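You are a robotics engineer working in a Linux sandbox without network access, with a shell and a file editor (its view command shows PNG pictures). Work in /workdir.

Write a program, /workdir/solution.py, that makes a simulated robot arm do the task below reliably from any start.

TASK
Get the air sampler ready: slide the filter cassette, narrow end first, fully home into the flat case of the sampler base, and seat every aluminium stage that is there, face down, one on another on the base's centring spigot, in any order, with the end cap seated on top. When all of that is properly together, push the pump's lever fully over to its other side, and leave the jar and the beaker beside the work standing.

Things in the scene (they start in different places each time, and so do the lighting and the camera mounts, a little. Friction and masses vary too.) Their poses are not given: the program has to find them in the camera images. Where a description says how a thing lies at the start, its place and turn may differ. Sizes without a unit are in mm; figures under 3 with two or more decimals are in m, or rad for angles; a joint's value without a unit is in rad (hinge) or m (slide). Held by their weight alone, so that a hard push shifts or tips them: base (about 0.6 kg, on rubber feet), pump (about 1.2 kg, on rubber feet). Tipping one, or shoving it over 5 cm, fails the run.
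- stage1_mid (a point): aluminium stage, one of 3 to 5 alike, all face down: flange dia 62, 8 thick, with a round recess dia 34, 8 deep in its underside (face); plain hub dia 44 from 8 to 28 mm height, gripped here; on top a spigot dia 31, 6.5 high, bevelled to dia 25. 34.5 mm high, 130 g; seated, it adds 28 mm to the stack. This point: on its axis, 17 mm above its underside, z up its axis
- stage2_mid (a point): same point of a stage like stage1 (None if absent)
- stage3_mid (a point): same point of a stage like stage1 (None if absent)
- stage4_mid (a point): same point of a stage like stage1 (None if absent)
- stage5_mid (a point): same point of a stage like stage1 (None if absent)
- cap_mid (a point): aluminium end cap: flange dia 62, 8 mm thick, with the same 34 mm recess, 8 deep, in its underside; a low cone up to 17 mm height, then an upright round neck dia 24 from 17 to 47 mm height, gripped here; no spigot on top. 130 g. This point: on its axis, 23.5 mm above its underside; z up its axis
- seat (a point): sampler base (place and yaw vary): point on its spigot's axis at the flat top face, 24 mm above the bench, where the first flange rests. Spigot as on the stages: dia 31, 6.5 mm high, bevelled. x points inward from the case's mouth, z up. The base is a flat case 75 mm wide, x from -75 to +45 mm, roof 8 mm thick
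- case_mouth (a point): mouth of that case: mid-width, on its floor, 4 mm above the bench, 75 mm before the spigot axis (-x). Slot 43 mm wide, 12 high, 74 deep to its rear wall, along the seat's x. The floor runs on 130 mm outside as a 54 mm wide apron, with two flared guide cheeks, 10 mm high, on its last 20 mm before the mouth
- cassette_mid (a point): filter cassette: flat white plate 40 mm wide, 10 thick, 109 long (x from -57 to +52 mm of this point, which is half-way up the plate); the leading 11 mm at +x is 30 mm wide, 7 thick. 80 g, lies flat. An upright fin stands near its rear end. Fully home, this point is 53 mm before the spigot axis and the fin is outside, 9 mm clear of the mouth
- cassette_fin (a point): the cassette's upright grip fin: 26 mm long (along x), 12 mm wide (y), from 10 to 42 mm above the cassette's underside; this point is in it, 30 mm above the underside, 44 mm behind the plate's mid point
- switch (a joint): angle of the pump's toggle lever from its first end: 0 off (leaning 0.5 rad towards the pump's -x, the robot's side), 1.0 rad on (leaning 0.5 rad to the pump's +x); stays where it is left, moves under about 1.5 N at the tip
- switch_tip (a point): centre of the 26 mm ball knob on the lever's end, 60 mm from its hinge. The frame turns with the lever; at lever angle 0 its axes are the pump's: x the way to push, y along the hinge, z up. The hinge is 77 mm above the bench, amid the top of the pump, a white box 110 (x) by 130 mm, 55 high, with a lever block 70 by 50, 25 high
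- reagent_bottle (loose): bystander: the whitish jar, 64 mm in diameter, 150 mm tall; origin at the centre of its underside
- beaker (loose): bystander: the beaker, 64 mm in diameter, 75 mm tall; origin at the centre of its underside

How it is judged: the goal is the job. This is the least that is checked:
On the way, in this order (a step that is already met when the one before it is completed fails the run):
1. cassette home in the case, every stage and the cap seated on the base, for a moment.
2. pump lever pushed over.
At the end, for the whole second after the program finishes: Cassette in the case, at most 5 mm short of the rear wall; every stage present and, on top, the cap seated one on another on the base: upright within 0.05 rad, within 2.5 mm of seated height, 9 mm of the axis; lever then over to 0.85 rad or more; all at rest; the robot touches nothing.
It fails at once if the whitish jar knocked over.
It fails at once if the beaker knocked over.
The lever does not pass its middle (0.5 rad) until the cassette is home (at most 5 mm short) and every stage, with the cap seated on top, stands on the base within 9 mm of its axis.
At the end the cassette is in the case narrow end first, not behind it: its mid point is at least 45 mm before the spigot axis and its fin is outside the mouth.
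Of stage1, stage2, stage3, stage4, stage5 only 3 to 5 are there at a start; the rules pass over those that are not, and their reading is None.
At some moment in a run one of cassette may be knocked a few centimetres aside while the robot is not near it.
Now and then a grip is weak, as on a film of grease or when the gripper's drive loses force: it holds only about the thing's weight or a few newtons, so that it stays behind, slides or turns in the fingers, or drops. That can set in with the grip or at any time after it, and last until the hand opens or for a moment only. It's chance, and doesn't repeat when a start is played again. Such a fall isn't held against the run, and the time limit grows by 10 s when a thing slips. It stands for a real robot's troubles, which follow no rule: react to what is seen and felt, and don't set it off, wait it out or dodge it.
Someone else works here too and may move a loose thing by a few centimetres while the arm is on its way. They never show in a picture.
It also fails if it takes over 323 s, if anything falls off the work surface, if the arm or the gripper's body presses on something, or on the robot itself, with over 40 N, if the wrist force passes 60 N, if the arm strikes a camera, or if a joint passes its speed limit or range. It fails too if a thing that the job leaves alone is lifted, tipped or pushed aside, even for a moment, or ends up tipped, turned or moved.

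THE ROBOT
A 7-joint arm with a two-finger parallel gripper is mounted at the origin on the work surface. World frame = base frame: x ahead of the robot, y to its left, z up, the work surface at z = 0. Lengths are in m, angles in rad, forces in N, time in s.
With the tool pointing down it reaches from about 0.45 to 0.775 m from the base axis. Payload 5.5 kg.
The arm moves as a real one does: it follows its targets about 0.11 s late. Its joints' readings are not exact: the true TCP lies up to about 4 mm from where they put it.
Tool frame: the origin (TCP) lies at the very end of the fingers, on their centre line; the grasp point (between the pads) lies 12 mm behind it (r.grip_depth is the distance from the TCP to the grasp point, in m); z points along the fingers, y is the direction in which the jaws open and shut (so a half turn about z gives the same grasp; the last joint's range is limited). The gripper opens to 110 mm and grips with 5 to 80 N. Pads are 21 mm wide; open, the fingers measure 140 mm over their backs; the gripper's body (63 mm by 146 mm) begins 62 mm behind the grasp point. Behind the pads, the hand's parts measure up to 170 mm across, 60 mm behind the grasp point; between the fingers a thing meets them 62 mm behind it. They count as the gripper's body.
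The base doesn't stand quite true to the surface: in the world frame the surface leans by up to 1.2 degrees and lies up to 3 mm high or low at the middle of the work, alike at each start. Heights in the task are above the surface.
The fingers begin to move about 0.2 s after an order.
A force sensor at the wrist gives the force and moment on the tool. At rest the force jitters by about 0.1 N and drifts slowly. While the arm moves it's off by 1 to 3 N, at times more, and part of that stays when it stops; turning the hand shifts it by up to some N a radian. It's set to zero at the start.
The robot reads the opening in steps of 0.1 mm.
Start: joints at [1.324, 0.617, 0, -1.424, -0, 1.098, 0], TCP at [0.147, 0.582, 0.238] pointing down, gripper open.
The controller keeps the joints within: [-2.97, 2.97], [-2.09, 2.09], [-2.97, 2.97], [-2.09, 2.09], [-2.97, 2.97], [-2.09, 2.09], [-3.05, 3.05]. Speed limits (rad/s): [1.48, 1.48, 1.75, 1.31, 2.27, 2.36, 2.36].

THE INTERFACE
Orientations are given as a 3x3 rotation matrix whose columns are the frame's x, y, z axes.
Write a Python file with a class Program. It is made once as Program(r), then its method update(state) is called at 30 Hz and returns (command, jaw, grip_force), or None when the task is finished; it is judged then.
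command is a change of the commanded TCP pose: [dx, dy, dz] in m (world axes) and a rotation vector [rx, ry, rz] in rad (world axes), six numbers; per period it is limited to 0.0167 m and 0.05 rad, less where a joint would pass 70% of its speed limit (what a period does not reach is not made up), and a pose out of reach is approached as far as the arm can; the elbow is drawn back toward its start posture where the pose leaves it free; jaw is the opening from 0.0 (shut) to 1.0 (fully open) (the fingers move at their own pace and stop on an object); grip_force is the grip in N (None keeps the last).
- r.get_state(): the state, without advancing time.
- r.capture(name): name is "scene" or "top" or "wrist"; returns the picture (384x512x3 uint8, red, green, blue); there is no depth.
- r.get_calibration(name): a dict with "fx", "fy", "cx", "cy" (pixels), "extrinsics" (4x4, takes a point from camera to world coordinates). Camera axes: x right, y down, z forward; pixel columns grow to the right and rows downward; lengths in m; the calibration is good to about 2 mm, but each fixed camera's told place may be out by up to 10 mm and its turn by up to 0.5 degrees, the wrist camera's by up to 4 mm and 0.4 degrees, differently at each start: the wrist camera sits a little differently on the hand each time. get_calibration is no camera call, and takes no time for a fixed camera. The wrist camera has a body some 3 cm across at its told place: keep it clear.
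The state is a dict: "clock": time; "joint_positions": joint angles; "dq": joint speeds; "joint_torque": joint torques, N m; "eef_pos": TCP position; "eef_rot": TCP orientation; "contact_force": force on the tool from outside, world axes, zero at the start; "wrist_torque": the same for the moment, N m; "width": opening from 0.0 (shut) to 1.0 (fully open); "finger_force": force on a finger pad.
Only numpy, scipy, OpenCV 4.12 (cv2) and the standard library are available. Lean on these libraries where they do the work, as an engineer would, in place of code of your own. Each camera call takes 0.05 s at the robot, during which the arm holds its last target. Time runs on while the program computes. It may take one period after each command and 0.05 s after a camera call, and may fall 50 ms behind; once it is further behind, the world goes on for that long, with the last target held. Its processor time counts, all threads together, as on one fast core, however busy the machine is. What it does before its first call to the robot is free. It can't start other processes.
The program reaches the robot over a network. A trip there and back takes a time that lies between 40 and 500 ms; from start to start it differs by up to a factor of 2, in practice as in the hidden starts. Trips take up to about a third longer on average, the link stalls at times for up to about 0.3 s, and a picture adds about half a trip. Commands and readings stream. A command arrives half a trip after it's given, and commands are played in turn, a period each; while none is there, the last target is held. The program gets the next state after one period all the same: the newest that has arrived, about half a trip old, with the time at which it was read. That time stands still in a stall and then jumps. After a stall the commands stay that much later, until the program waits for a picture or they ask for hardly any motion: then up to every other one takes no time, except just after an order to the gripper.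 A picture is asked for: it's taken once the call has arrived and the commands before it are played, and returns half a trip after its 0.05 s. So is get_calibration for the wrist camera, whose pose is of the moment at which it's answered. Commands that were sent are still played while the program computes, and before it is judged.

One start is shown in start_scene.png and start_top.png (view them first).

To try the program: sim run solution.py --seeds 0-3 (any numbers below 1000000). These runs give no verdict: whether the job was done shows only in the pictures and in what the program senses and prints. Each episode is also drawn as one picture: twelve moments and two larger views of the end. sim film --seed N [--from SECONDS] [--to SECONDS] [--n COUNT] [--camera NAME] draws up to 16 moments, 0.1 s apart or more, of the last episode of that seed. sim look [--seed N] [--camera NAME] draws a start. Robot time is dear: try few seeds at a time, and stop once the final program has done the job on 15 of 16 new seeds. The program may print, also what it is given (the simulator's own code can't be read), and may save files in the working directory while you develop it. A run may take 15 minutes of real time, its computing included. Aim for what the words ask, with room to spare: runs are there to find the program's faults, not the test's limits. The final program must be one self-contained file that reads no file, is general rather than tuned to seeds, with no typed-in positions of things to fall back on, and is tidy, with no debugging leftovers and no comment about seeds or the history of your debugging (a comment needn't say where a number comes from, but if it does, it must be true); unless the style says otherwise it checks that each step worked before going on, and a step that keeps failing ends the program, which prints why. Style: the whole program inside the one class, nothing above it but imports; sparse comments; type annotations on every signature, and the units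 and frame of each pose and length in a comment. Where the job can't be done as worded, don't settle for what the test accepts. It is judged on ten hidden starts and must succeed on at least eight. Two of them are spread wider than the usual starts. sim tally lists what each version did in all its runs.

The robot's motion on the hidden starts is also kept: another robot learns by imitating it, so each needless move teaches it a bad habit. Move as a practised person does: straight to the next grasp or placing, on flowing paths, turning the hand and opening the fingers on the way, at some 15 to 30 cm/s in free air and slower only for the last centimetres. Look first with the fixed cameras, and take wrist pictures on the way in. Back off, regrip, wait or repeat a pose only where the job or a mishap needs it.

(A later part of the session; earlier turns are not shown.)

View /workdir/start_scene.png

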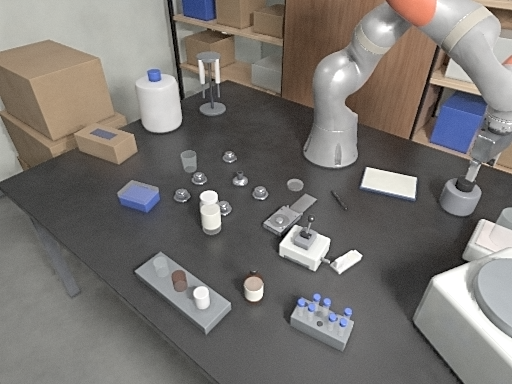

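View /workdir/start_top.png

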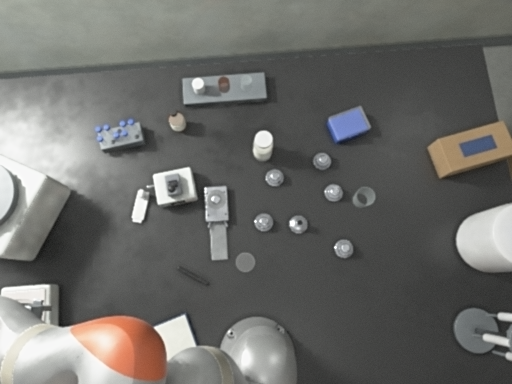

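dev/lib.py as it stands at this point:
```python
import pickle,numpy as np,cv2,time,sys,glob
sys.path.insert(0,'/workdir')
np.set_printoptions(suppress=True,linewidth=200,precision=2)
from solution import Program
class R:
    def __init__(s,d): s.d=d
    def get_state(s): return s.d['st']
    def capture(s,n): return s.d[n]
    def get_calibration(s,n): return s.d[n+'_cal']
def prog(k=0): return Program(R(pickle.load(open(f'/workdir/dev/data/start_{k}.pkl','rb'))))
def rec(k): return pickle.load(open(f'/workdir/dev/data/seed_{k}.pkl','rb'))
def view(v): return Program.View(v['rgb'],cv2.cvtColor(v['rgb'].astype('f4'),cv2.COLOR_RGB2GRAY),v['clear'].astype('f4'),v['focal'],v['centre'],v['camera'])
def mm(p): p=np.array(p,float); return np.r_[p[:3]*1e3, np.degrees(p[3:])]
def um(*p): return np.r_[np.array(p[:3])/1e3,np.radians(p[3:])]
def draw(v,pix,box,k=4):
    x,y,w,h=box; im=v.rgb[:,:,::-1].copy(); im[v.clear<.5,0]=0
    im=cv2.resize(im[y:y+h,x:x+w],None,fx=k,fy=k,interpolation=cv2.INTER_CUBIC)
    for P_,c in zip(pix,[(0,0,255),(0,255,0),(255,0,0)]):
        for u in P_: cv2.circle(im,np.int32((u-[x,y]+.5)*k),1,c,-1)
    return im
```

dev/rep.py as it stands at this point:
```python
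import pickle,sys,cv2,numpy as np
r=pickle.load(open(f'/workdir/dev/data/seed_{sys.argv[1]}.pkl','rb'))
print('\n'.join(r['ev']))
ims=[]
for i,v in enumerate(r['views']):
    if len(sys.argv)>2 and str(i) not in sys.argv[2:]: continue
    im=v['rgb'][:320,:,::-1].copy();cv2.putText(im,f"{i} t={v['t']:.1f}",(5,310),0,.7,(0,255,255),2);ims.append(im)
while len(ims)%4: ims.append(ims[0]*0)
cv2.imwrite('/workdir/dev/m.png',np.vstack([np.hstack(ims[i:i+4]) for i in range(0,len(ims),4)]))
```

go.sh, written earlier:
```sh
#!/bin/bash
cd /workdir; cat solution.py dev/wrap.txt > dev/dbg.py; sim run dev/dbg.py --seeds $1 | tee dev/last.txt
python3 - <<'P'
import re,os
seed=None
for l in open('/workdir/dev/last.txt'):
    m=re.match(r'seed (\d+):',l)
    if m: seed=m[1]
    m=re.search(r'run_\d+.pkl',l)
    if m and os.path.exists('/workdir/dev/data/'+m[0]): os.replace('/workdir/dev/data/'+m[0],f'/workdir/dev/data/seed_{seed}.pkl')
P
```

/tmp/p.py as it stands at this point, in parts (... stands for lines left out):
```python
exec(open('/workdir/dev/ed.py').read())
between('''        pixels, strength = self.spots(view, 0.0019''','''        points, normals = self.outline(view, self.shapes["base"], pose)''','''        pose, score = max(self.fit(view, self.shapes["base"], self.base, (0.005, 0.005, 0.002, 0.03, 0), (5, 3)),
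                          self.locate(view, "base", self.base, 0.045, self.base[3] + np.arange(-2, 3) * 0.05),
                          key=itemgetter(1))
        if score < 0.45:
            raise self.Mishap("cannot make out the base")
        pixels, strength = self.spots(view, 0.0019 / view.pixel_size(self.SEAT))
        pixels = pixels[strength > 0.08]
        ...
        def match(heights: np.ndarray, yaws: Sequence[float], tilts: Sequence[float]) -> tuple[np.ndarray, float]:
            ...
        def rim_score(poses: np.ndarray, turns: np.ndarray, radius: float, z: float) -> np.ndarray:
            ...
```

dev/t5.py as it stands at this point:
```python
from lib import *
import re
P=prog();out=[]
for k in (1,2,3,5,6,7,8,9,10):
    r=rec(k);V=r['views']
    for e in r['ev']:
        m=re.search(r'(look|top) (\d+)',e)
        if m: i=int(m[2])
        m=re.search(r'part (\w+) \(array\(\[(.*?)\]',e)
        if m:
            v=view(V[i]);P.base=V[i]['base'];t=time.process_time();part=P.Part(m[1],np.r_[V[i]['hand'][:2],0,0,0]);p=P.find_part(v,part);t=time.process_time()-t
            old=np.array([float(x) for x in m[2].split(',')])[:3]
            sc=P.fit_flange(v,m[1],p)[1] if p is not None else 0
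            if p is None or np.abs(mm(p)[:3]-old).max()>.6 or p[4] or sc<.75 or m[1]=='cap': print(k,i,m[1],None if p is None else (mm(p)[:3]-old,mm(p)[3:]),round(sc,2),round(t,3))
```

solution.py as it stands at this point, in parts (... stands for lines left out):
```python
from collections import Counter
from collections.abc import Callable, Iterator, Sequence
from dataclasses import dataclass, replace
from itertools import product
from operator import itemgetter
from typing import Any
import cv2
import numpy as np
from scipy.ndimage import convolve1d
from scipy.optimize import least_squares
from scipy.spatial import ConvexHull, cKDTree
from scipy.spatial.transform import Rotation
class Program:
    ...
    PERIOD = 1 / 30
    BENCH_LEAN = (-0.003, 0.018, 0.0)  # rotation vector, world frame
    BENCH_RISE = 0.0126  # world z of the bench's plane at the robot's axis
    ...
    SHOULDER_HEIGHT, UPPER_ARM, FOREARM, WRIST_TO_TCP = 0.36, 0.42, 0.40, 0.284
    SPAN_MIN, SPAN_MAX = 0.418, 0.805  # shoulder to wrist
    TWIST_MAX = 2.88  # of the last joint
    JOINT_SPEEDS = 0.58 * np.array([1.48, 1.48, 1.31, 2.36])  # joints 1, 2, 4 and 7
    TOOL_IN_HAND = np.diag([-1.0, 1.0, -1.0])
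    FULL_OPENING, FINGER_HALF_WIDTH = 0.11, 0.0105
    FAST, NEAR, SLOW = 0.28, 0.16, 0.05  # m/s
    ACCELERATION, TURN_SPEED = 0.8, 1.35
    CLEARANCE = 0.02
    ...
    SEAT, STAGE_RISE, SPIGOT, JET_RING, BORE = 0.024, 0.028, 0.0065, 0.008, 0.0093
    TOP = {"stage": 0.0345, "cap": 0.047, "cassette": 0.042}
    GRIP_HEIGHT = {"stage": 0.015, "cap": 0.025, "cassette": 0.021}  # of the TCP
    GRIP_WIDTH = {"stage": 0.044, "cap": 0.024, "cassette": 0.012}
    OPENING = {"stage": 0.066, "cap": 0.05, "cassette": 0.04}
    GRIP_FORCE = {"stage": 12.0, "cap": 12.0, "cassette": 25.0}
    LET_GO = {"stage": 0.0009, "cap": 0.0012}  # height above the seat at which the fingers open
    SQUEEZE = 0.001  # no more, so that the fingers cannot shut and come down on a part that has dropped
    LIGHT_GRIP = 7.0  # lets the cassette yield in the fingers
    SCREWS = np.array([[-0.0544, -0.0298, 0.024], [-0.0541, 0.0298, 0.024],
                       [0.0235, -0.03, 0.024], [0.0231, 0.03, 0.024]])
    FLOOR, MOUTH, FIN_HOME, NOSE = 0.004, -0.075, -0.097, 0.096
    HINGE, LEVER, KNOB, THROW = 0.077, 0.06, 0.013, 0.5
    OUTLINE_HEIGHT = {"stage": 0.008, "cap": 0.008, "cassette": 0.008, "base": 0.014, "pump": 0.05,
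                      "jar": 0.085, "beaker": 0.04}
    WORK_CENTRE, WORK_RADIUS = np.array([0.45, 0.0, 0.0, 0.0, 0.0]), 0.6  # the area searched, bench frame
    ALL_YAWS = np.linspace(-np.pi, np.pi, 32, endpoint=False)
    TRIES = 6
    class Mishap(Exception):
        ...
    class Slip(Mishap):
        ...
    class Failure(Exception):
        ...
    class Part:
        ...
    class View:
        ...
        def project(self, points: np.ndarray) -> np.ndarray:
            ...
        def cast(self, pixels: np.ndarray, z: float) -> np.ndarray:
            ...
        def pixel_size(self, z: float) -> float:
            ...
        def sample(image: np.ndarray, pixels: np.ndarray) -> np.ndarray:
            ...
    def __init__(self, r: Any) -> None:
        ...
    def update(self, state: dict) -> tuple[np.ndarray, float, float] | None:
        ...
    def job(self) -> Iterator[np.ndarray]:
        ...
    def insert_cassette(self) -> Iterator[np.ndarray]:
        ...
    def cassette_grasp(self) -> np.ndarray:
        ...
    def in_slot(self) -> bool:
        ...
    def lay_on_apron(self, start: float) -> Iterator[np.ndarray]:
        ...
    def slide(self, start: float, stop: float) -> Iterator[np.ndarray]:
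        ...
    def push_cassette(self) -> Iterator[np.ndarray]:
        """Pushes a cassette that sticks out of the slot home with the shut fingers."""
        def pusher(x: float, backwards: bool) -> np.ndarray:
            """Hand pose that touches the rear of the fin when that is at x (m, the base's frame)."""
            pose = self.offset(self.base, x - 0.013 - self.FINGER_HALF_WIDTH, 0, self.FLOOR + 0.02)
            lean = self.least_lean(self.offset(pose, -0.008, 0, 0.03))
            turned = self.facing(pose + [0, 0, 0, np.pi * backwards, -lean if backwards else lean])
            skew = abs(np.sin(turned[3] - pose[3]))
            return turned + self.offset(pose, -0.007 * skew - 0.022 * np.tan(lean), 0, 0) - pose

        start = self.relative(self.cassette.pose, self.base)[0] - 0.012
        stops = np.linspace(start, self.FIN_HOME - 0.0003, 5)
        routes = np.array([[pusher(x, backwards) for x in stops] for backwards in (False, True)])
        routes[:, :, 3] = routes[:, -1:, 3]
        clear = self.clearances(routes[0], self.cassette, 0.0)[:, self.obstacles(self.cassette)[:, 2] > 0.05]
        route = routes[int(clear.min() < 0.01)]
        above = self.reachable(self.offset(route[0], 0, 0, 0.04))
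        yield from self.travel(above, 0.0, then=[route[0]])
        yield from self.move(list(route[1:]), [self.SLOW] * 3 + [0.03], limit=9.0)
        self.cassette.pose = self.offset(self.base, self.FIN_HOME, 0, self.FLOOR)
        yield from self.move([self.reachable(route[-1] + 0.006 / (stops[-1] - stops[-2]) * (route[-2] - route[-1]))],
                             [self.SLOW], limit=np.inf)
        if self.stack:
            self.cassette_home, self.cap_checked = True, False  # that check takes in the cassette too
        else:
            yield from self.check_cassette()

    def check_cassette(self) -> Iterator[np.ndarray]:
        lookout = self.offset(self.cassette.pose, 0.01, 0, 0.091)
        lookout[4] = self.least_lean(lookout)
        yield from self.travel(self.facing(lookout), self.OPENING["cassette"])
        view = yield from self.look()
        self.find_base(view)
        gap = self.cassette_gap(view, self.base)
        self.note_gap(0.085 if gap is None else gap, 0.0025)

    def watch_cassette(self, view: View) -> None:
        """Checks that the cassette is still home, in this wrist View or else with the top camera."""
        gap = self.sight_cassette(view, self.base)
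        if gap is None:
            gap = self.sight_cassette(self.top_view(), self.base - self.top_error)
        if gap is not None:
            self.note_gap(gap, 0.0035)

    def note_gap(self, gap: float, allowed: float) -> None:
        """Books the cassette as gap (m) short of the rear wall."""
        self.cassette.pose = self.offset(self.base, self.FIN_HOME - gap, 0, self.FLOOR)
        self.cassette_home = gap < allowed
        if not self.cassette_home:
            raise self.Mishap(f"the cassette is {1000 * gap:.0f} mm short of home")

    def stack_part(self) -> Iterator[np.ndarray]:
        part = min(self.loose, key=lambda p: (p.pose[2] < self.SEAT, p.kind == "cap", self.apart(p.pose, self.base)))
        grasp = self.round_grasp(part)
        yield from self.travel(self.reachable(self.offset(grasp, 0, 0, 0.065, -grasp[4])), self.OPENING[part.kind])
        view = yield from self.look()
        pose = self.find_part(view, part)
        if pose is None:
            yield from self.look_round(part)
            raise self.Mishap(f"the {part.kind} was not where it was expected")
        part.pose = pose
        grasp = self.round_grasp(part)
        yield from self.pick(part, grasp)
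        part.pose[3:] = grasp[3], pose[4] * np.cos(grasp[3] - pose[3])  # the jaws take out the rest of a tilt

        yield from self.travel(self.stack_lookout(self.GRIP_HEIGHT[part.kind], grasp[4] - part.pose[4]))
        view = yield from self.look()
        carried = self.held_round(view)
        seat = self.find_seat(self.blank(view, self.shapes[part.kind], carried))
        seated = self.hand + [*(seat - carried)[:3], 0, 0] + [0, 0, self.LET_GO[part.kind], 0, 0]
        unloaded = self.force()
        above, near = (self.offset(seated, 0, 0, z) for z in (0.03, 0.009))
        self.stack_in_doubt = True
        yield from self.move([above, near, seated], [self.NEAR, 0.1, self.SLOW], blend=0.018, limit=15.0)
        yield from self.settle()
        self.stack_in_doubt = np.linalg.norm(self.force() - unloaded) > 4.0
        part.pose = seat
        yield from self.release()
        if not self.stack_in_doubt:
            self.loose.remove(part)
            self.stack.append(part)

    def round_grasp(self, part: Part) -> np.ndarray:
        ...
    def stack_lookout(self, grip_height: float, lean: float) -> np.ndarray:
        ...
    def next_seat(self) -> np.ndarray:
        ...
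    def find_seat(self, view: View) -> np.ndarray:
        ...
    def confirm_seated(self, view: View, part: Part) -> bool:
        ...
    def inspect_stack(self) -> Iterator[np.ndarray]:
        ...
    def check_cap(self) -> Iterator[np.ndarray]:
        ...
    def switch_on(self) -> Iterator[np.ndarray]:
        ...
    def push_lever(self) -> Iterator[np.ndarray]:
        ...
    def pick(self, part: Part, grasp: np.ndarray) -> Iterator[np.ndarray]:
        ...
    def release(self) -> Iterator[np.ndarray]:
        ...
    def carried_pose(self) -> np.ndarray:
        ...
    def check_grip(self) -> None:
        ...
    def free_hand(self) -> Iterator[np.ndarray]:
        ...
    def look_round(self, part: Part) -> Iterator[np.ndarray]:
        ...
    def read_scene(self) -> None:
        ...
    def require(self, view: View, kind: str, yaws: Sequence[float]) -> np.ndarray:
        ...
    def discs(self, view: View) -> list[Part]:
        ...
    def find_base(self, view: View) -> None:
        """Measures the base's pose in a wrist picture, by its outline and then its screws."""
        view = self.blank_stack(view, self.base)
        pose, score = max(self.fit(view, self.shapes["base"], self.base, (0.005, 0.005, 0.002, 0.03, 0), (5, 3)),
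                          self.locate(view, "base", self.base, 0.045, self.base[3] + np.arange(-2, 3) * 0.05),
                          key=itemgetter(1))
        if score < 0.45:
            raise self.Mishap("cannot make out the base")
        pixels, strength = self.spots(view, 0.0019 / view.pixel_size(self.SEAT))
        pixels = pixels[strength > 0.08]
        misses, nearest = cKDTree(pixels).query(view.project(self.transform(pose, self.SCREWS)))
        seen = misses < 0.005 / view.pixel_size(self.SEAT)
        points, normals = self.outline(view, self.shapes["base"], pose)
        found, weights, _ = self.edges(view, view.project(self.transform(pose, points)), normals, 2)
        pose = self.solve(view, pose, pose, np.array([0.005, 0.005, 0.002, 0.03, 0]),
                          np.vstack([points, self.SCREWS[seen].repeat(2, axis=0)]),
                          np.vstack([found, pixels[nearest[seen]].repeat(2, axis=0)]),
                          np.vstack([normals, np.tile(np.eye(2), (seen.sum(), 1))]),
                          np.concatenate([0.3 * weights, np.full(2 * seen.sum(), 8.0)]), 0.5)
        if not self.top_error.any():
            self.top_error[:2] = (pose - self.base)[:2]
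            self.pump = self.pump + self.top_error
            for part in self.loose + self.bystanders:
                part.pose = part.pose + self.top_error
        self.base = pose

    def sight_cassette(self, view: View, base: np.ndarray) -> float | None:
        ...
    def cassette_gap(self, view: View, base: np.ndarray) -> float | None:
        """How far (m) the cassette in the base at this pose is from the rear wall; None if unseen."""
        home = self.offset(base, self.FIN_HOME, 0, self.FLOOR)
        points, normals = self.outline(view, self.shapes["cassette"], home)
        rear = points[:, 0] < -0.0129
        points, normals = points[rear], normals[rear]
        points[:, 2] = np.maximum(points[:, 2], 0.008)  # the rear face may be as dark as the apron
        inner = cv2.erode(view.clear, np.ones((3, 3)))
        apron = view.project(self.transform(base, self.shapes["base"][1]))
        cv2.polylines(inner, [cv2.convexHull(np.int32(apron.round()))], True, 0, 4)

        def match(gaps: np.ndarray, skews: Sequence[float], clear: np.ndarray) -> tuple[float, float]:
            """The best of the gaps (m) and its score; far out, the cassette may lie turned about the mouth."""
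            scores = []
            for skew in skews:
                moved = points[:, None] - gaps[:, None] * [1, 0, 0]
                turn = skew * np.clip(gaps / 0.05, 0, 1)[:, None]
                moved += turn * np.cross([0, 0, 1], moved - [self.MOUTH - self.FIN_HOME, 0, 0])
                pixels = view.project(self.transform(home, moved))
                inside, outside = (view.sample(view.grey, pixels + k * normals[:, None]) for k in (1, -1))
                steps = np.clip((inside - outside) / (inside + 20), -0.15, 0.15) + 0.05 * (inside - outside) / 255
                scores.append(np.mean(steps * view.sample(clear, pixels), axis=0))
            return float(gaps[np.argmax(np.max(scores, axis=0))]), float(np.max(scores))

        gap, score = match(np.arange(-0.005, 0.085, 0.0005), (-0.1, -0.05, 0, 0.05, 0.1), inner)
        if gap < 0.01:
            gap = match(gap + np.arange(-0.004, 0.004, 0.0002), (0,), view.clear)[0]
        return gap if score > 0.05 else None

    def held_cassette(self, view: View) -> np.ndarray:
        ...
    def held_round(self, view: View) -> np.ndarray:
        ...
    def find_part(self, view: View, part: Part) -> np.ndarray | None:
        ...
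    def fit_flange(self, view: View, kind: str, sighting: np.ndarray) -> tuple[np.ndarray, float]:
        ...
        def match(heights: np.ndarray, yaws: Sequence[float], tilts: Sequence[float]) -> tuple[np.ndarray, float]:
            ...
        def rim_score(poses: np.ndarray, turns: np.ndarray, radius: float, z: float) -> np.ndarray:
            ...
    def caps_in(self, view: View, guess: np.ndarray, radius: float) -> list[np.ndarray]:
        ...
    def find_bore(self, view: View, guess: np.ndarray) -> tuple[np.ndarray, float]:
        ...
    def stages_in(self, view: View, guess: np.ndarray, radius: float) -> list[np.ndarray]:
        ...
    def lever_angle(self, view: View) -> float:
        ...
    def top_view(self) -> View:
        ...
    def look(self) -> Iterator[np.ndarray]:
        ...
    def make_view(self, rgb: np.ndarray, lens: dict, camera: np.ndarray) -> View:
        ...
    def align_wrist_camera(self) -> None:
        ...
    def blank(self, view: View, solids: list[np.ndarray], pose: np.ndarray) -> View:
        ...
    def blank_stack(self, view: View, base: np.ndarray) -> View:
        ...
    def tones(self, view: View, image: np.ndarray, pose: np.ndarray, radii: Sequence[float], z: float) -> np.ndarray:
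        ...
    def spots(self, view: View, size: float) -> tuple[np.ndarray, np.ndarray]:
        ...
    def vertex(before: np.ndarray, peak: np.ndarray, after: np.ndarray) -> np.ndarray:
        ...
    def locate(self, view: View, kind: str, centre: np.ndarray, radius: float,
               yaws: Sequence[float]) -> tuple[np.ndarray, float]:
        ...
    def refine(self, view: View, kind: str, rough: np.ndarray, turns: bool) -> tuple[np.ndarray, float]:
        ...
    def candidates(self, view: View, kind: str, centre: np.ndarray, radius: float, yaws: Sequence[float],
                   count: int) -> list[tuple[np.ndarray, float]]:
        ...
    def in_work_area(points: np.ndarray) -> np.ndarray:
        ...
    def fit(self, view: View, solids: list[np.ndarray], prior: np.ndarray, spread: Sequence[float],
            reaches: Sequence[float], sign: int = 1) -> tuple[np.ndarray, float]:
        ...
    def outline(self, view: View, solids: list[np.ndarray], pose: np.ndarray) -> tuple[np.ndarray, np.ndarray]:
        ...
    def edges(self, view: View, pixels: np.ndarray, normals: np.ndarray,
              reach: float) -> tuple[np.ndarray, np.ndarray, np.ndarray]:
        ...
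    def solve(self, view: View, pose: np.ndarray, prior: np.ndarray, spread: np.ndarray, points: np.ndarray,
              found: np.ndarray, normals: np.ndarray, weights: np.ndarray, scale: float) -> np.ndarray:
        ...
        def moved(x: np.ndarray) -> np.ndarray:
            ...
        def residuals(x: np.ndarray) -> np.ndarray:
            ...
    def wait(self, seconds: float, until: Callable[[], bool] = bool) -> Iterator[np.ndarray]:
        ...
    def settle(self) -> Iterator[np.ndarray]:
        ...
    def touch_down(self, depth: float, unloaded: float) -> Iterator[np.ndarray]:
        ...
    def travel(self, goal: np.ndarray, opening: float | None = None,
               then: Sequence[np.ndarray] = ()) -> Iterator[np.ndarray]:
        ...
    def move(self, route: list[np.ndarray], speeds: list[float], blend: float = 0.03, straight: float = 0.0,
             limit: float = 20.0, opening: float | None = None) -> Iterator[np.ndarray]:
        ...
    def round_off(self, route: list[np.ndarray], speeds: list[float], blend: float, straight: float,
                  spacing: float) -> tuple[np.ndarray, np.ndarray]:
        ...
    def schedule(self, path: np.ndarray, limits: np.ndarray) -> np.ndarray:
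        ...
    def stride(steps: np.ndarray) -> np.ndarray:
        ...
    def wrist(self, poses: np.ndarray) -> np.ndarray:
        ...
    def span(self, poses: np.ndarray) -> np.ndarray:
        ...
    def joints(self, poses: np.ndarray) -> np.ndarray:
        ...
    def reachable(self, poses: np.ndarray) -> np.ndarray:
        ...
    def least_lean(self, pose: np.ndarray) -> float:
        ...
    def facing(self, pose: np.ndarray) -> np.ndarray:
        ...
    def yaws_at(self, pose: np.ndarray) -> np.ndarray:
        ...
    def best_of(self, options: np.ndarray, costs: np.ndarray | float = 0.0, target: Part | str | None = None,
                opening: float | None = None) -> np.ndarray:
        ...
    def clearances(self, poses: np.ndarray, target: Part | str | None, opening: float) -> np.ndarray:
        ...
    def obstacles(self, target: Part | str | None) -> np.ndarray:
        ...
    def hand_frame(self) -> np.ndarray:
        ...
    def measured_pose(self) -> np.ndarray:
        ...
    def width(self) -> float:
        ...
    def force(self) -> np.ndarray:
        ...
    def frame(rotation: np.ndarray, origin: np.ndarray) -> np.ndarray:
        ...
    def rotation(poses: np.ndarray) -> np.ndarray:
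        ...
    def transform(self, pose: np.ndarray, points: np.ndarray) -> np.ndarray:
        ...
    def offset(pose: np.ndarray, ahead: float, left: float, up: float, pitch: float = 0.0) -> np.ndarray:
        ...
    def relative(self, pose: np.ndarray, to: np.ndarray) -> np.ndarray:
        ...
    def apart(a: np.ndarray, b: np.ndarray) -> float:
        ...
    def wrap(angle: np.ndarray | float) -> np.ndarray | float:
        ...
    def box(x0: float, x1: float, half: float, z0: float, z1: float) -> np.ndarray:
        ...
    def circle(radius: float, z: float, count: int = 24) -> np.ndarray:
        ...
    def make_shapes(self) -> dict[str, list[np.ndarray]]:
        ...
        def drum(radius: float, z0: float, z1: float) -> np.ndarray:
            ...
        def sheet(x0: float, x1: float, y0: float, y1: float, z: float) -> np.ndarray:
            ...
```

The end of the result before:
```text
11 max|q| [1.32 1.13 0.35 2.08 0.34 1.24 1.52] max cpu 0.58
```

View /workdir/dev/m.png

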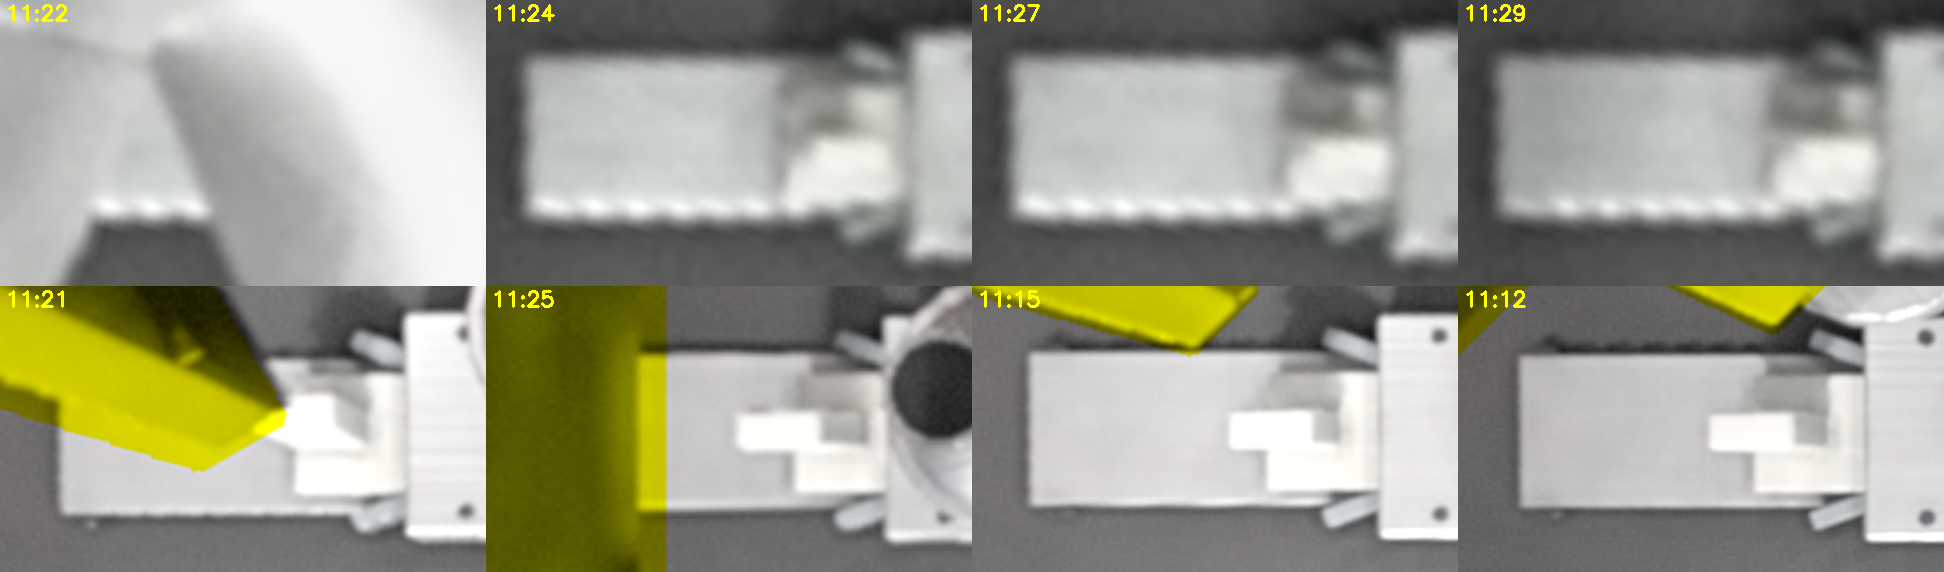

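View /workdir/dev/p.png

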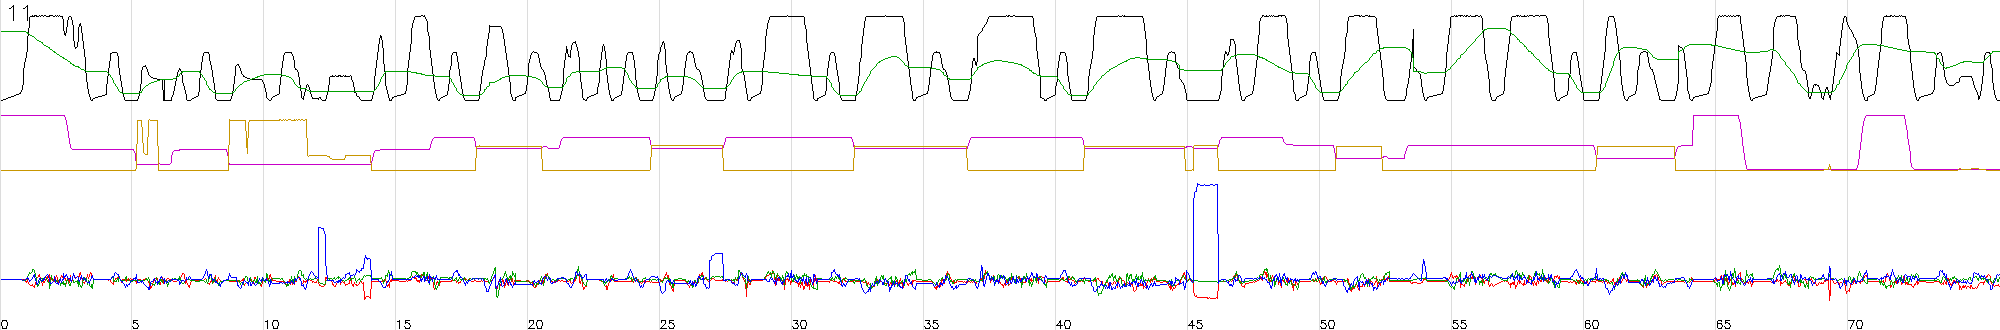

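```bash
cd /workdir && cat > /tmp/p.py <<'P'
exec(open('/workdir/dev/ed.py').read())
between('''        self.note_gap(0.085 if gap''','''    def stack_part''','''        self.note_gap(0.085 if gap is None else gap, 0.0025)
        self.expect_home()

    def watch_cassette(self, view: View) -> None:
        """Checks that the cassette is still home, in this wrist View or else with the top camera."""
        gap = self.sight_cassette(view, self.base)
        self.note_gap(self.sight_cassette(self.top_view(), self.base - self.top_error) if gap is None else gap)
        self.expect_home()

    def note_gap(self, gap: float | None, allowed: float = 0.0035) -> None:
        """Books the cassette, if it was seen, as gap (m) short of the rear wall; up to allowed (m) it is home."""
        if gap is not None:
            self.cassette.pose = self.offset(self.base, self.FIN_HOME - gap, 0, self.FLOOR)
            self.cassette_home = gap < allowed

    def expect_home(self) -> None:
        if not self.cassette_home:
            gap = self.FIN_HOME - self.relative(self.cassette.pose, self.base)[0]
            raise self.Mishap(f"the cassette is {1000 * gap:.0f} mm short of home")

''')
rp('''        seat = self.find_seat(self.blank(view, self.shapes[part.kind], carried))
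''','''        view = self.blank(view, self.shapes[part.kind], carried)
        seat = self.find_seat(view)
        self.note_gap(self.sight_cassette(view, self.base))
''')
rp('''                scores.append(np.mean(steps * view.sample(clear, pixels), axis=0))
''','''                seen = view.sample(clear, pixels)
                scores.append(np.mean(steps * seen, axis=0) / np.maximum(seen.mean(axis=0), 0.7))
''')
rp('''            self.cassette_home, self.cap_checked = True, False  # that check takes in the cassette too''','''            self.cassette_home, self.cap_checked = True, False  # the next looks at the stack take in the cassette''')
save()
P
python3 /tmp/p.py; cd dev; cat > t10.py <<'P'
from lib import *
import re
P=prog()
for k in map(int,sys.argv[1:]):
    r=rec(k);V=r['views'];ev=r['ev'];n=0;out=[]
    for j,e in enumerate(ev):
        m=re.search(r'(look|top) (\d+)',e)
        if m: i=int(m[2]);v=view(V[i]);top=m[1]=='top'
        if 'release' in e and 'held' in ' '.join(ev[j-4:j]) and 'heldcas' not in ' '.join(ev[j-5:j]): n+=1
        h=re.search(r'held (stage|cap)',e)
        if h or '  gap' in e:
            P.base=V[i]['base'];P.pump=V[i]['pump']
            P.stack=[P.Part('stage',P.base+[0,0,.024+.028*q,0,0]) for q in range(n)]
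            if h: v=P.blank(v,P.shapes[h[1]],V[i]['hand']-[0,0,P.GRIP_HEIGHT[h[1]],0,0])
            g=P.sight_cassette(v,P.base)
            out.append(f"{'T' if top else 'H' if h else 'W'}{g and round(g*1e3,1)}")
    print(k,*out)
P
python3 t10.py 1 2 3 5 6 7 8 9 10 11 12 13
```

```text
1 W0.8 H0.5 H0.3 H0.3 H0.7 H14.5 H14.5 W14.5
2 W-2.0 H-0.8 H-0.3 H-0.5 H-0.2 H-0.3 H0.2 W-1.4 W-0.5 W-0.7
3 W-1.2 H-0.8 H-0.7 H-0.7 H-0.7 H42.0 H42.5 W43.0 T-0.0 T-0.2 T74.0
5 W58.5 HNone H-1.0 H-1.0 H-0.8 H-0.8 T-1.0 T-2.0
6 W-0.5 H-0.0 H-0.2 H0.2 H0.2 H0.3 H0.1 W0.2 T1.5 T2.3
7 W-1.2 H49.0 H49.0 H49.5 H49.5 H49.5 H50.0 W49.5 W1.7 W0.8 W1.5
8 W-2.0 H-1.2 H-1.0 H-0.3 H-0.3 H-0.5 W-0.5 T-1.6 T-3.2
9 W-1.5 H-1.5 H-1.0 H-1.0 H-0.8 H14.0 W13.5 W-0.4 T-3.5 T-4.1
10 W-1.2 H-1.0 H-1.0 H-1.0 H-0.5 W1.0 W1.2
11 W-0.3 H-1.3 H-0.8 H4.5 H4.7 H5.0 T4.8 W-0.0 TNone TNone
12 W-0.7 H-1.2 H-1.3 H-1.3 H-1.2 H-1.0 W-1.0 T-2.5 T-2.9 T-3.1
13 W-2.0 HNone HNone H-0.7 H-0.2 H0.2 H-0.2 W-0.8 T-0.2 T-0.9
```

```bash
cd /workdir && cat > /tmp/p.py <<'P'
exec(open('/workdir/dev/ed.py').read())
rp('''np.maximum(seen.mean(axis=0), 0.7))
''','''np.maximum(seen.mean(axis=0), 0.7) - 0.5 * gaps)
''')
rp("return gap if score > 0.05 else None","return gap if score > 0.04 else None")
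save()
P
python3 /tmp/p.py; cd dev; python3 t10.py 1 2 3 5 6 7 8 9 10 11 12 13; cd ..; dev/go.sh 14-17 | grep -v -e drawn -e run_ -e printed
```

```text
1 W0.8 H0.5 H0.3 H0.3 H0.7 H14.5 H14.5 W14.5
2 W-2.0 H-0.8 H-0.3 H-0.5 H-0.2 H-0.3 H0.2 W-1.4 W-0.5 W-0.7
3 W-1.2 H-0.8 H-0.7 H-0.8 H-0.7 H42.0 H42.5 W43.0 T-0.0 T-0.2 T0.3
5 W-0.7 HNone H-1.0 H-1.0 H-1.0 H-0.8 T-1.0 T-3.3
6 W-0.5 H-0.0 H-0.2 H0.2 H-0.0 H0.3 H0.1 W0.2 T0.9 T1.7
7 W-1.2 H49.0 H49.0 H49.5 H49.5 H49.5 H50.0 W49.5 W1.7 W0.8 W1.5
8 W-2.0 H-1.2 H-1.0 H-0.3 H-0.3 H-0.5 W-0.5 T-2.2 T-3.2
9 W-1.5 H-1.5 H-1.0 H-1.0 H-0.8 H14.0 W13.5 W-0.3 T-4.5 T-4.1
10 W-1.2 H-1.0 H-1.0 H-1.0 H-0.5 W1.0 W1.0
11 W-0.3 H-1.3 H-0.8 H4.5 H4.7 H5.0 T4.8 W-0.0 T-3.5 T-3.8
12 W-0.6 H-1.2 H-1.3 H-1.3 H-1.2 H-1.0 W-1.0 T-2.5 T-2.9 T-3.1
13 W-2.0 HNone HNone H-0.7 H-0.2 H0.2 H-0.2 W-1.0 T-0.2 T-0.9
seed 14: ran (108.37 s, 0.11 s of it while the program computed)
  peaks (forces smoothed over 0.04 s; joint_speed as a share of its limit): {'wrist_N': 19.04, 'joint_speed': 0.58}; upsets: ['cassette knocked at 22.3 s']
    insert_cassette: the cassette is 21 mm short of home
    switch_on: the cassette is 19 mm short of home
    switch_on: the cassette is 19 mm short of home
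    switch_on: the cassette is 19 mm short of home
    switch_on: the cassette is 19 mm short of home
    switch_on: the cassette is 19 mm short of home
    switch_on: the cassette is 19 mm short of home
    Stopped: switch_on failed 6 times: the cassette is 19 mm short of home
seed 15: ran (55.4 s, 0.48 s of it while the program computed)
  peaks (forces smoothed over 0.04 s; joint_speed as a share of its limit): {'wrist_N': 14.65, 'joint_speed': 0.58}; upsets: ['cassette knocked at 30.6 s']
    Done: cassette home, 3 stages and the cap seated, pump on
seed 16: ran (57.56 s, 0.17 s of it while the program computed)
  peaks (forces smoothed over 0.04 s; joint_speed as a share of its limit): {'wrist_N': 13.27, 'joint_speed': 0.57}; upsets: ['cassette was moved 20 mm at 2.6 s']
    Done: cassette home, 4 stages and the cap seated, pump on
seed 17: ran (60.03 s, 0.31 s of it while the program computed)
  peaks (forces smoothed over 0.04 s; joint_speed as a share of its limit): {'wrist_N': 13.35, 'joint_speed': 0.58}; upsets: ['cassette knocked at 25.2 s']
    Done: cassette home, 5 stages and the cap seated, pump on
4 run
```

```bash
cd /workdir/dev; python3 rep.py 14 | cut -c1-140 | head -110; python3 rep.py 14 2 3 4 5 6 17 18 19 >/dev/null; cp m.png m1.png
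```

View /workdir/dev/m1.png

```text
0.1 top 0
0.1   locate base [645.  -48.3  -0.2   8.4   0. ] 0.91
0.1   locate pump [590.1 332.1  -0.5  -5.3   0. ] 0.91
0.1   locate cassette [447.6 237.8  -0.1 -56.5   0. ] 0.97
0.1   locate jar [ 695.5 -154.3   -0.   -25.     0. ] 0.9
3.2 look 1 [447.6 237.8  95.9 -56.5   0. ] lag [-0. -0.  0.]
3.2   locate cassette [452.7 225.8   0.4 -57.6   0. ] 0.93
4.6   picked [452.7 225.8  21.4 -57.6   0. ] 11.9
6.6 look 2 [469.3  -1.3  84.8   8.4   0. ] lag [-0.  0. -0.]
6.6   heldcas d [-0.4  0.5 -1.8 -0.1  1.1]
6.6   locate base [626.5 -65.   -1.6   8.1   0. ] 0.65
6.6   base [626.5 -65.   -1.6   8.1   0. ] d [-18.5 -16.8  -1.4  -0.2   0. ]
8.3   touch dz -0.3 [0.3 0.5 0.3]
9.6   release [530.  -79.4  25.9   8.3   0. ] F [0.8 0.5 0. ]
11.2 look 3 [540.1 -77.4  93.4   8.1   0. ] lag [ 0.  0. -0.]
11.2   locate base [647.6 -61.2  -0.2   7.9   0. ] 0.82
11.2   base [647.4 -61.2   1.6   8.1   0. ] d [20.9  3.8  3.2 -0.1  0. ]
11.2   gap 21.5
11.2   MISHAP [540.1 -77.4  93.4   8.1   0. ] [-0.2  0.2 -0.3] 40.0
11.2   release [540.1 -77.4  93.4   8.1   0. ] F [-0.2  0.2 -0.3]
14.4 look 4 [561.2 -73.4  96.6   8.1   0. ] lag [-0.  0. -0.]
14.4   locate base [647.2 -61.3  -1.    7.9   0. ] 0.84
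14.4   base [647.8 -61.2   1.4   8.    0. ] d [ 0.5  0.1 -0.1 -0.   0. ]
14.4   gap -0.5
15.7 look 5 [ 512.9 -200.1   79.9    8.1    0. ] lag [-0.  0. -0.]
15.7   part stage (array([ 532.7, -195. ,    1.1,    0. ,    0. ]), 'd', array([19.8,  5.1,  1.1]))
17.2   picked [ 532.7 -195.    16.1    8.1    0. ] 43.5
18.9 look 6 [591.9 -19.1  80.4 -36.9   0. ] lag [-0.1 -0.  -0. ]
18.9   held stage d [-0.3 -0.1 -1.6] inhand [ -0.3  -0.1 -16.6]
18.9   locate base [647.1 -61.5  -0.3   7.8   0. ] 0.88
18.9   base [647.9 -61.3   1.2   8.    0. ] d [ 0.1 -0.2 -0.2 -0.1  0. ]
18.9   gap -1.0
20.2   release [648.2 -61.5  42.7 -36.9   0. ] F [ 0.   0.2 -1.7]
22.9 look 7 [ 438.5 -266.8   80.   -36.9    0. ] lag [ 0. -0.  0.]
22.9   part stage (array([ 456.6, -261.3,   -0.2,    0. ,    0. ]), 'd', array([18.1,  5.5, -0.2]))
24.2   picked [ 456.6 -261.3   14.8  -36.9    0. ] 43.5
26.2 look 8 [592.  -19.3 108.2 -36.9   0. ] lag [-0.1 -0.  -0.1]
26.2   held stage d [0.4 0.  1.1] inhand [  0.4   0.  -13.9]
26.2   seated True [0.5 0.3] axis [0.5 0.3] [array([ 0.5,  0.3, -0. ])]
26.2   gap -1.2
27.4   release [648.  -60.8  68.1 -36.9   0. ] F [ 0.3  0.3 -2. ]
30.3 look 9 [ 546.  -378.9   79.9   23.1    0. ] lag [-0.  0. -0.]
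30.3   part stage (array([ 562.6, -373.8,    0.6,    0. ,    0. ]), 'd', array([16.6,  5.2,  0.7]))
31.6   picked [ 562.6 -373.8   15.6   23.1    0. ] 43.5
33.7 look 10 [ 593.3 -104.2  136.2   38.1    0. ] lag [-0.  0. -0.]
33.7   held stage d [ 0.   0.1 -3.5] inhand [  0.    0.1 -18.5]
33.7   seated True [-0.5  0.5] axis [-0.   0.8] [array([-0.5,  0.5, -0.3])]
35.0   release [648.  -60.6 100.6  38.1   0. ] F [-0.2  0.2 -1.8]
37.8 look 11 [ 341.1 -233.9   80.    38.1    0. ] lag [0. 0. 0.]
37.8   part stage (array([ 358.9, -227.7,    0.4,    0. ,    0. ]), 'd', array([17.9,  6.2,  0.4]))
39.0   picked [ 358.9 -227.7   15.4   38.1    0. ] 43.5
41.0 look 12 [ 592.8 -103.7  164.2   38.1    0. ] lag [-0.1  0.  -0.1]
41.0   held stage d [ 0.4  0.1 -0.2] inhand [  0.4   0.1 -15.2]
41.0   seated True [0.3 0.1] axis [0.3 0.9] [array([0.3, 0.1, 0.1])]
42.2   release [648.  -60.7 125.4  38.1   0. ] F [-0.1  0.  -1.7]
45.4 look 13 [ 394.9 -432.8   79.9   -6.9    0. ] lag [-0.  0.  0.]
45.4   part stage (array([ 411.5, -426.3,    1.2,    0. ,    0. ]), 'd', array([16.7,  6.5,  1.3]))
46.7   picked [ 411.5 -426.3   16.2   -6.9    0. ] 43.5
49.0 look 14 [ 593.1 -103.5  192.2   38.1    0. ] lag [-0.   0.  -0.1]
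49.0   held stage d [-0.2  0.1 -0.4] inhand [ -0.2   0.1 -15.4]
49.0   seated True [-0.1  0.3] axis [0.2 1.2] [array([-0.1,  0.2, -0.4])]
49.0   gap -0.7
50.2   release [648.3 -60.1 153.5  38.1   0. ] F [ 0.1  0.1 -1.6]
52.9 look 15 [ 637.9 -276.3   89.9  113.1    0. ] lag [-0.  0. -0.]
52.9   part cap (array([ 655.4, -270.7,    0.1,    0. ,    0. ]), 'd', array([17.5,  5.6,  0.2]))
54.2   picked [ 655.4 -270.7   25.1  113.1    0. ] 23.6
56.4 look 16 [ 675.5 -124.5  230.2  113.1    0. ] lag [-0.1  0.  -0.1]
56.4   held cap d [-0.   0.1  0.3] inhand [  0.    0.1 -24.7]
56.4   seated True [-0.1  0.1] axis [0.1 1.3] [array([-0.1,  0.1,  0.3])]
56.4   gap -0.5
57.6   release [648.1 -60.  191.1 113.1   0. ] F [ 0.3 -0.  -1.7]
59.0 look 17 [648.  -60.  240.2 113.1   0. ] lag [ 0.  0. -0.]
59.0   seated True [-0.7  0.1] axis [-0.6  1.5] 0.8841354395420801
59.0   gap -1.0
61.9 look 18 [496.9 322.3 159.5  -5.3   0. ] lag [-0. -0.  0.]
61.9   locate pump [594.1 317.8   1.1  -6.3   0. ] 0.86
61.9   lever -0.02 [594.1 317.8   1.1  -6.3   0. ] d [22.5  2.5  1.6 -1.   0. ]
61.9 top 19
61.9   gap 19.5
61.9   MISHAP [496.9 322.3 159.5  -5.3   0. ] [-0.3 -0.   0.2] 0.5
61.9   release [496.9 322.3 159.5  -5.3   0. ] F [-0.3 -0.   0.2]
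67.9 look 20 [ 647.3  -59.9  240.2 -172.     0. ] lag [-0. -0. -0.]
67.9   seated True [ 0.4 -0.4] axis [-0.2  1. ] 0.9074891963976803
67.9   gap -0.2
70.8 look 21 [519.6 326.  161.1  -6.3   0. ] lag [-0.  0.  0.]
70.8   locate pump [594.4 318.2   0.6  -6.1   0. ] 0.84
70.8   lever -0.02 [594.4 318.2   0.6  -6.1   0. ] d [ 0.3  0.4 -0.4  0.2  0. ]
70.8 top 22
70.8   gap 19.5
70.8   MISHAP [519.6 326.  161.1  -6.3   0. ] [-0.  -0.  -0.2] 0.5
70.8   release [519.6 326.  161.1  -6.3   0. ] F [-0.  -0.  -0.2]
76.8 look 23 [ 647.7  -60.3  240.2 -172.     0. ] lag [-0. -0. -0.]
76.8   seated True [ 0.  -0.1] axis [-0.2  1. ] 0.9087002152887611
76.8   gap -0.2
79.7 look 24 [519.9 326.1 160.6  -6.1   0. ] lag [-0.  0.  0.]
79.7   locate pump [594.4 318.2   0.8  -6.    0. ] 0.83
79.7   lever -0.03 [594.4 318.2   0.8  -6.    0. ] d [-0.1  0.   0.1  0.   0. ]
79.7 top 25
79.7   gap 19.5
79.7   MISHAP [519.9 326.1 160.6  -6.1   0. ] [ 0.  -0.2 -0.1] 0.5
79.7   release [519.9 326.1 160.6  -6.1   0. ] F [ 0.  -0.2 -0.1]
85.8 look 26 [ 647.8  -60.3  240.2 -172.     0. ] lag [-0.  -0.1 -0. ]
85.8   seated True [ 0. -0.] axis [-0.1  0.9] 0.9061080785947769
85.8   gap -0.0
88.8 look 27 [519.8 326.1 160.8  -6.    0. ] lag [-0.  0.  0.]
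88.8   locate pump [594.4 318.2   0.6  -6.    0. ] 0.84
88.8   lever -0.02 [594.4 318.2   0.6  -6.    0. ] d [ 0.1  0.  -0.1 -0.   0. ]
88.8 top 28
88.8   gap 19.0
88.8   MISHAP [519.8 326.1 160.8  -6.    0. ] [-0.1 -0.2 -0. ] 0.5
```

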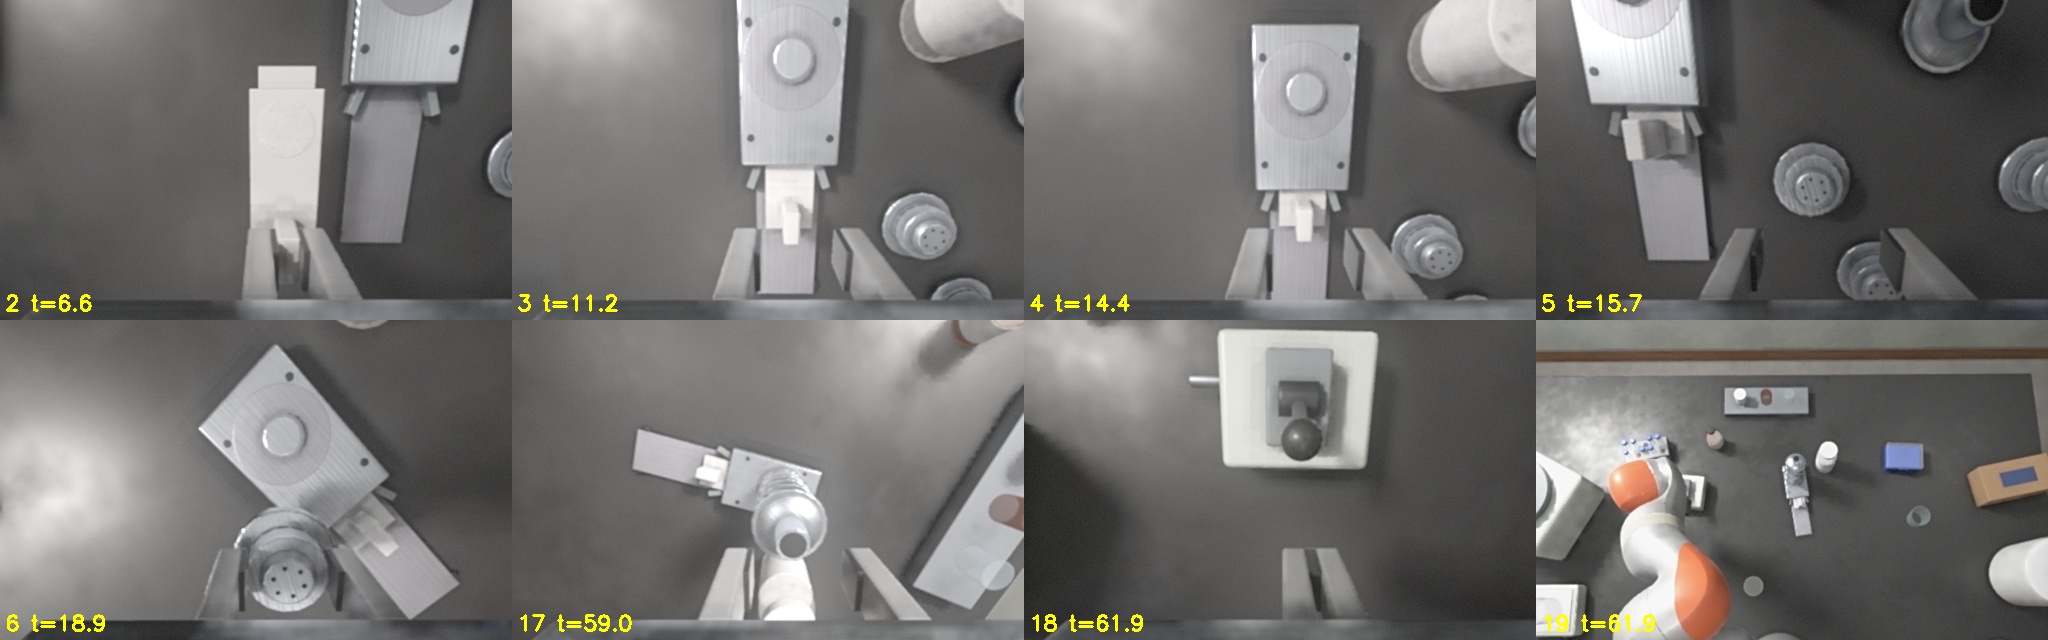

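```bash
cd /workdir && cat > /tmp/p.py <<'P'
exec(open('/workdir/dev/ed.py').read())
between('''        pose, score = max(self.fit(view, self.shapes["base"]''','''        points, normals = self.outline(view, self.shapes["base"], pose)''','''        spread = np.array([0.005, 0.005, 0.002, 0.03, 0])
        pixels, strength = self.spots(view, 0.0019 / view.pixel_size(self.SEAT))
        pixels = pixels[strength > 0.08]
        dots = cKDTree(view.cast(pixels, self.SEAT)[:, :2])
        fits = [self.fit(view, self.shapes["base"], self.base, spread, (5, 3)),
                self.locate(view, "base", self.base, 0.045, self.base[3] + np.arange(-2, 3) * 0.05)]
        rough = max(fits, key=itemgetter(1))[0]
        # The long sides also match a pose that is out lengthwise, so try where pairs of screws fall on dots.
        screws = self.transform(rough, self.SCREWS)[:, :2]
        for shift in (dots.data[:, None] - screws[::2]).reshape(-1, 2):
            if 0.004 < np.linalg.norm(shift) < 0.05 and np.sum(dots.query(screws + shift)[0] < 0.003) >= 2:
                fits.append(self.fit(view, self.shapes["base"], rough + [*shift, -rough[2], 0, 0], spread, (5, 3)))
        pose, score = max(fits, key=itemgetter(1))
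        if score < 0.45:
            raise self.Mishap("cannot make out the base")
        misses, nearest = dots.query(self.transform(pose, self.SCREWS)[:, :2])
        seen = misses < 0.005
''')
rp("pose = self.solve(view, pose, pose, np.array([0.005, 0.005, 0.002, 0.03, 0]),","pose = self.solve(view, pose, pose, spread,")
rp('''        self.note_gap(self.sight_cassette(self.top_view(), self.base - self.top_error) if gap is None else gap)
''','''        if gap is None:
            view = self.top_view()
            base, score = self.locate(self.blank_stack(view, self.base - self.top_error), "base",
                                      self.base - self.top_error, 0.03, self.base[3] + np.array([-0.02, 0.02]))
            gap = self.sight_cassette(view, base) if score > 0.6 else None
        self.note_gap(gap)
''')
save()
P
python3 /tmp/p.py; cd dev; cat > t11.py <<'P'
from lib import *
import re
P=prog();rng=np.random.default_rng(0)
for k in map(int,sys.argv[1:]):
    r=rec(k);V=r['views'];ev=r['ev'];n=0;out=[]
    B=[np.array([float(x) for x in re.search(r'base \[(.*?)\]',e)[1].split()]) for e in ev if '  base [' in e]
    T=um(*B[min(2,len(B)-1)])
    for j,e in enumerate(ev):
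        m=re.search(r'(look|top) (\d+)',e)
        if m: i=int(m[2]);v=view(V[i]);top=m[1]=='top'
        if 'release' in e and 'held' in ' '.join(ev[j-5:j]) and 'heldcas' not in ' '.join(ev[j-5:j]): n+=1
        if '  base [' in e and n==0:
            P.stack=[];P.top_error[0]=1e-9;E=[];t=time.process_time()
            if 'heldcas' in ' '.join(ev[j-2:j]): v=P.blank(v,P.shapes['cassette'],V[i]['hand']-[0,0,.021,0,0])
            if 'held stage' in ' '.join(ev[j-2:j]): v=P.blank(v,P.shapes['stage'],V[i]['hand']-[0,0,.015,0,0])
            for q in range(8):
                P.base=T+[*rng.uniform(-.022,.022,2),0,rng.uniform(-.02,.02),0];P.find_base(v);E.append(np.abs(mm(P.base-T))[:3])
            out.append(f"{np.max(E,0).round(1)}({(time.process_time()-t)/8:.2f})")
        if top and i>0 and m and '  gap' in ev[min(j+1,len(ev)-1)]:
            P.base=T;P.pump=V[i]['pump'];P.top_error=T-V[i]['base'];P.stack=[P.Part('stage',P.base+[0,0,.024+.028*q,0,0]) for q in range(n)]
            P.top_view=lambda:v;P.note_gap=lambda g:out.append(f"T{g and round(g*1e3,1)}");P.cassette_home=True
            P.watch_cassette(Program.View(v.rgb,v.grey,v.clear*0,v.focal,v.centre,v.camera))
    print(k,*out)
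P
python3 t11.py 1 2 3 5 6 7 8 9 10 11 12 13 14 15 16 17
```

```text
1 [0.3 0.7 0.8](0.12) [0.7 0.4 0.2](0.11) [0. 0. 0.](0.10)
2 [0.8 0.8 2.4](0.10) [0.2 0.8 0.6](0.08) [0. 0. 0.](0.08)
3 [0.2 0.3 0.5](0.08) [0.4 0.1 0.5](0.09) [0. 0. 0.](0.09) T0.2 T-0.0 T0.5
5 [0.5 1.8 0.4](0.08) [0.4 0.6 0.4](0.09) [0. 0. 0.](0.11) T-1.5 T-2.0
6 [0.6 0.7 0. ](0.10) [0.7 0.3 0.3](0.10) [0. 0. 0.](0.08) T0.6 T1.1
7 [0.9 0.9 1.1](0.08) [0.3 0.2 0.4](0.09) [0. 0. 0.](0.08)
8 [0.6 1.1 1.1](0.10) [0.6 0.7 0.5](0.11) [0. 0. 0.](0.08) T-2.4 T-3.2
9 [0.2 0.7 1. ](0.08) [0.4 0.6 0.6](0.08) [0. 0. 0.](0.07) T-4.7 T-4.0
10 [0.2 0.1 0.2](0.09) [0.1 0.1 0. ](0.08) [0. 0. 0.](0.07)
11 [1.5 1.1 0.6](0.11) [0.2 0.8 0.7](0.11) [0. 0. 0.](0.12) T4.9 T-3.3 T-3.7
12 [0.2 1.2 0.1](0.11) [0.1 0.5 0.2](0.11) [0. 0. 0.](0.09) T-2.7 T-3.1 T-2.9
13 [0.1 0.6 0.6](0.08) [0.  0.4 0.3](0.08) [0. 0. 0.](0.07) T-0.5 T-0.4
14 [0.2 0.3 0.7](0.07) [0.4 0.  0.2](0.07) [0. 0. 0.](0.08) [0.1 0.1 0.2](0.07) T-1.3 T-1.7 T-1.5 T-1.2 T-1.3 T-1.3
15 [0.1 0.1 0.5](0.07) [0.3 0.2 1.1](0.08) [0. 0. 0.](0.09) TNone
16 [0.1 0.6 0. ](0.07) [0.1 0.6 0.3](0.07) [0. 0. 0.](0.07)
17 [0.4 2.6 1.6](0.11) [0.1 1.5 0.6](0.10) [0. 0. 0.](0.09) T1.4 T2.2
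```

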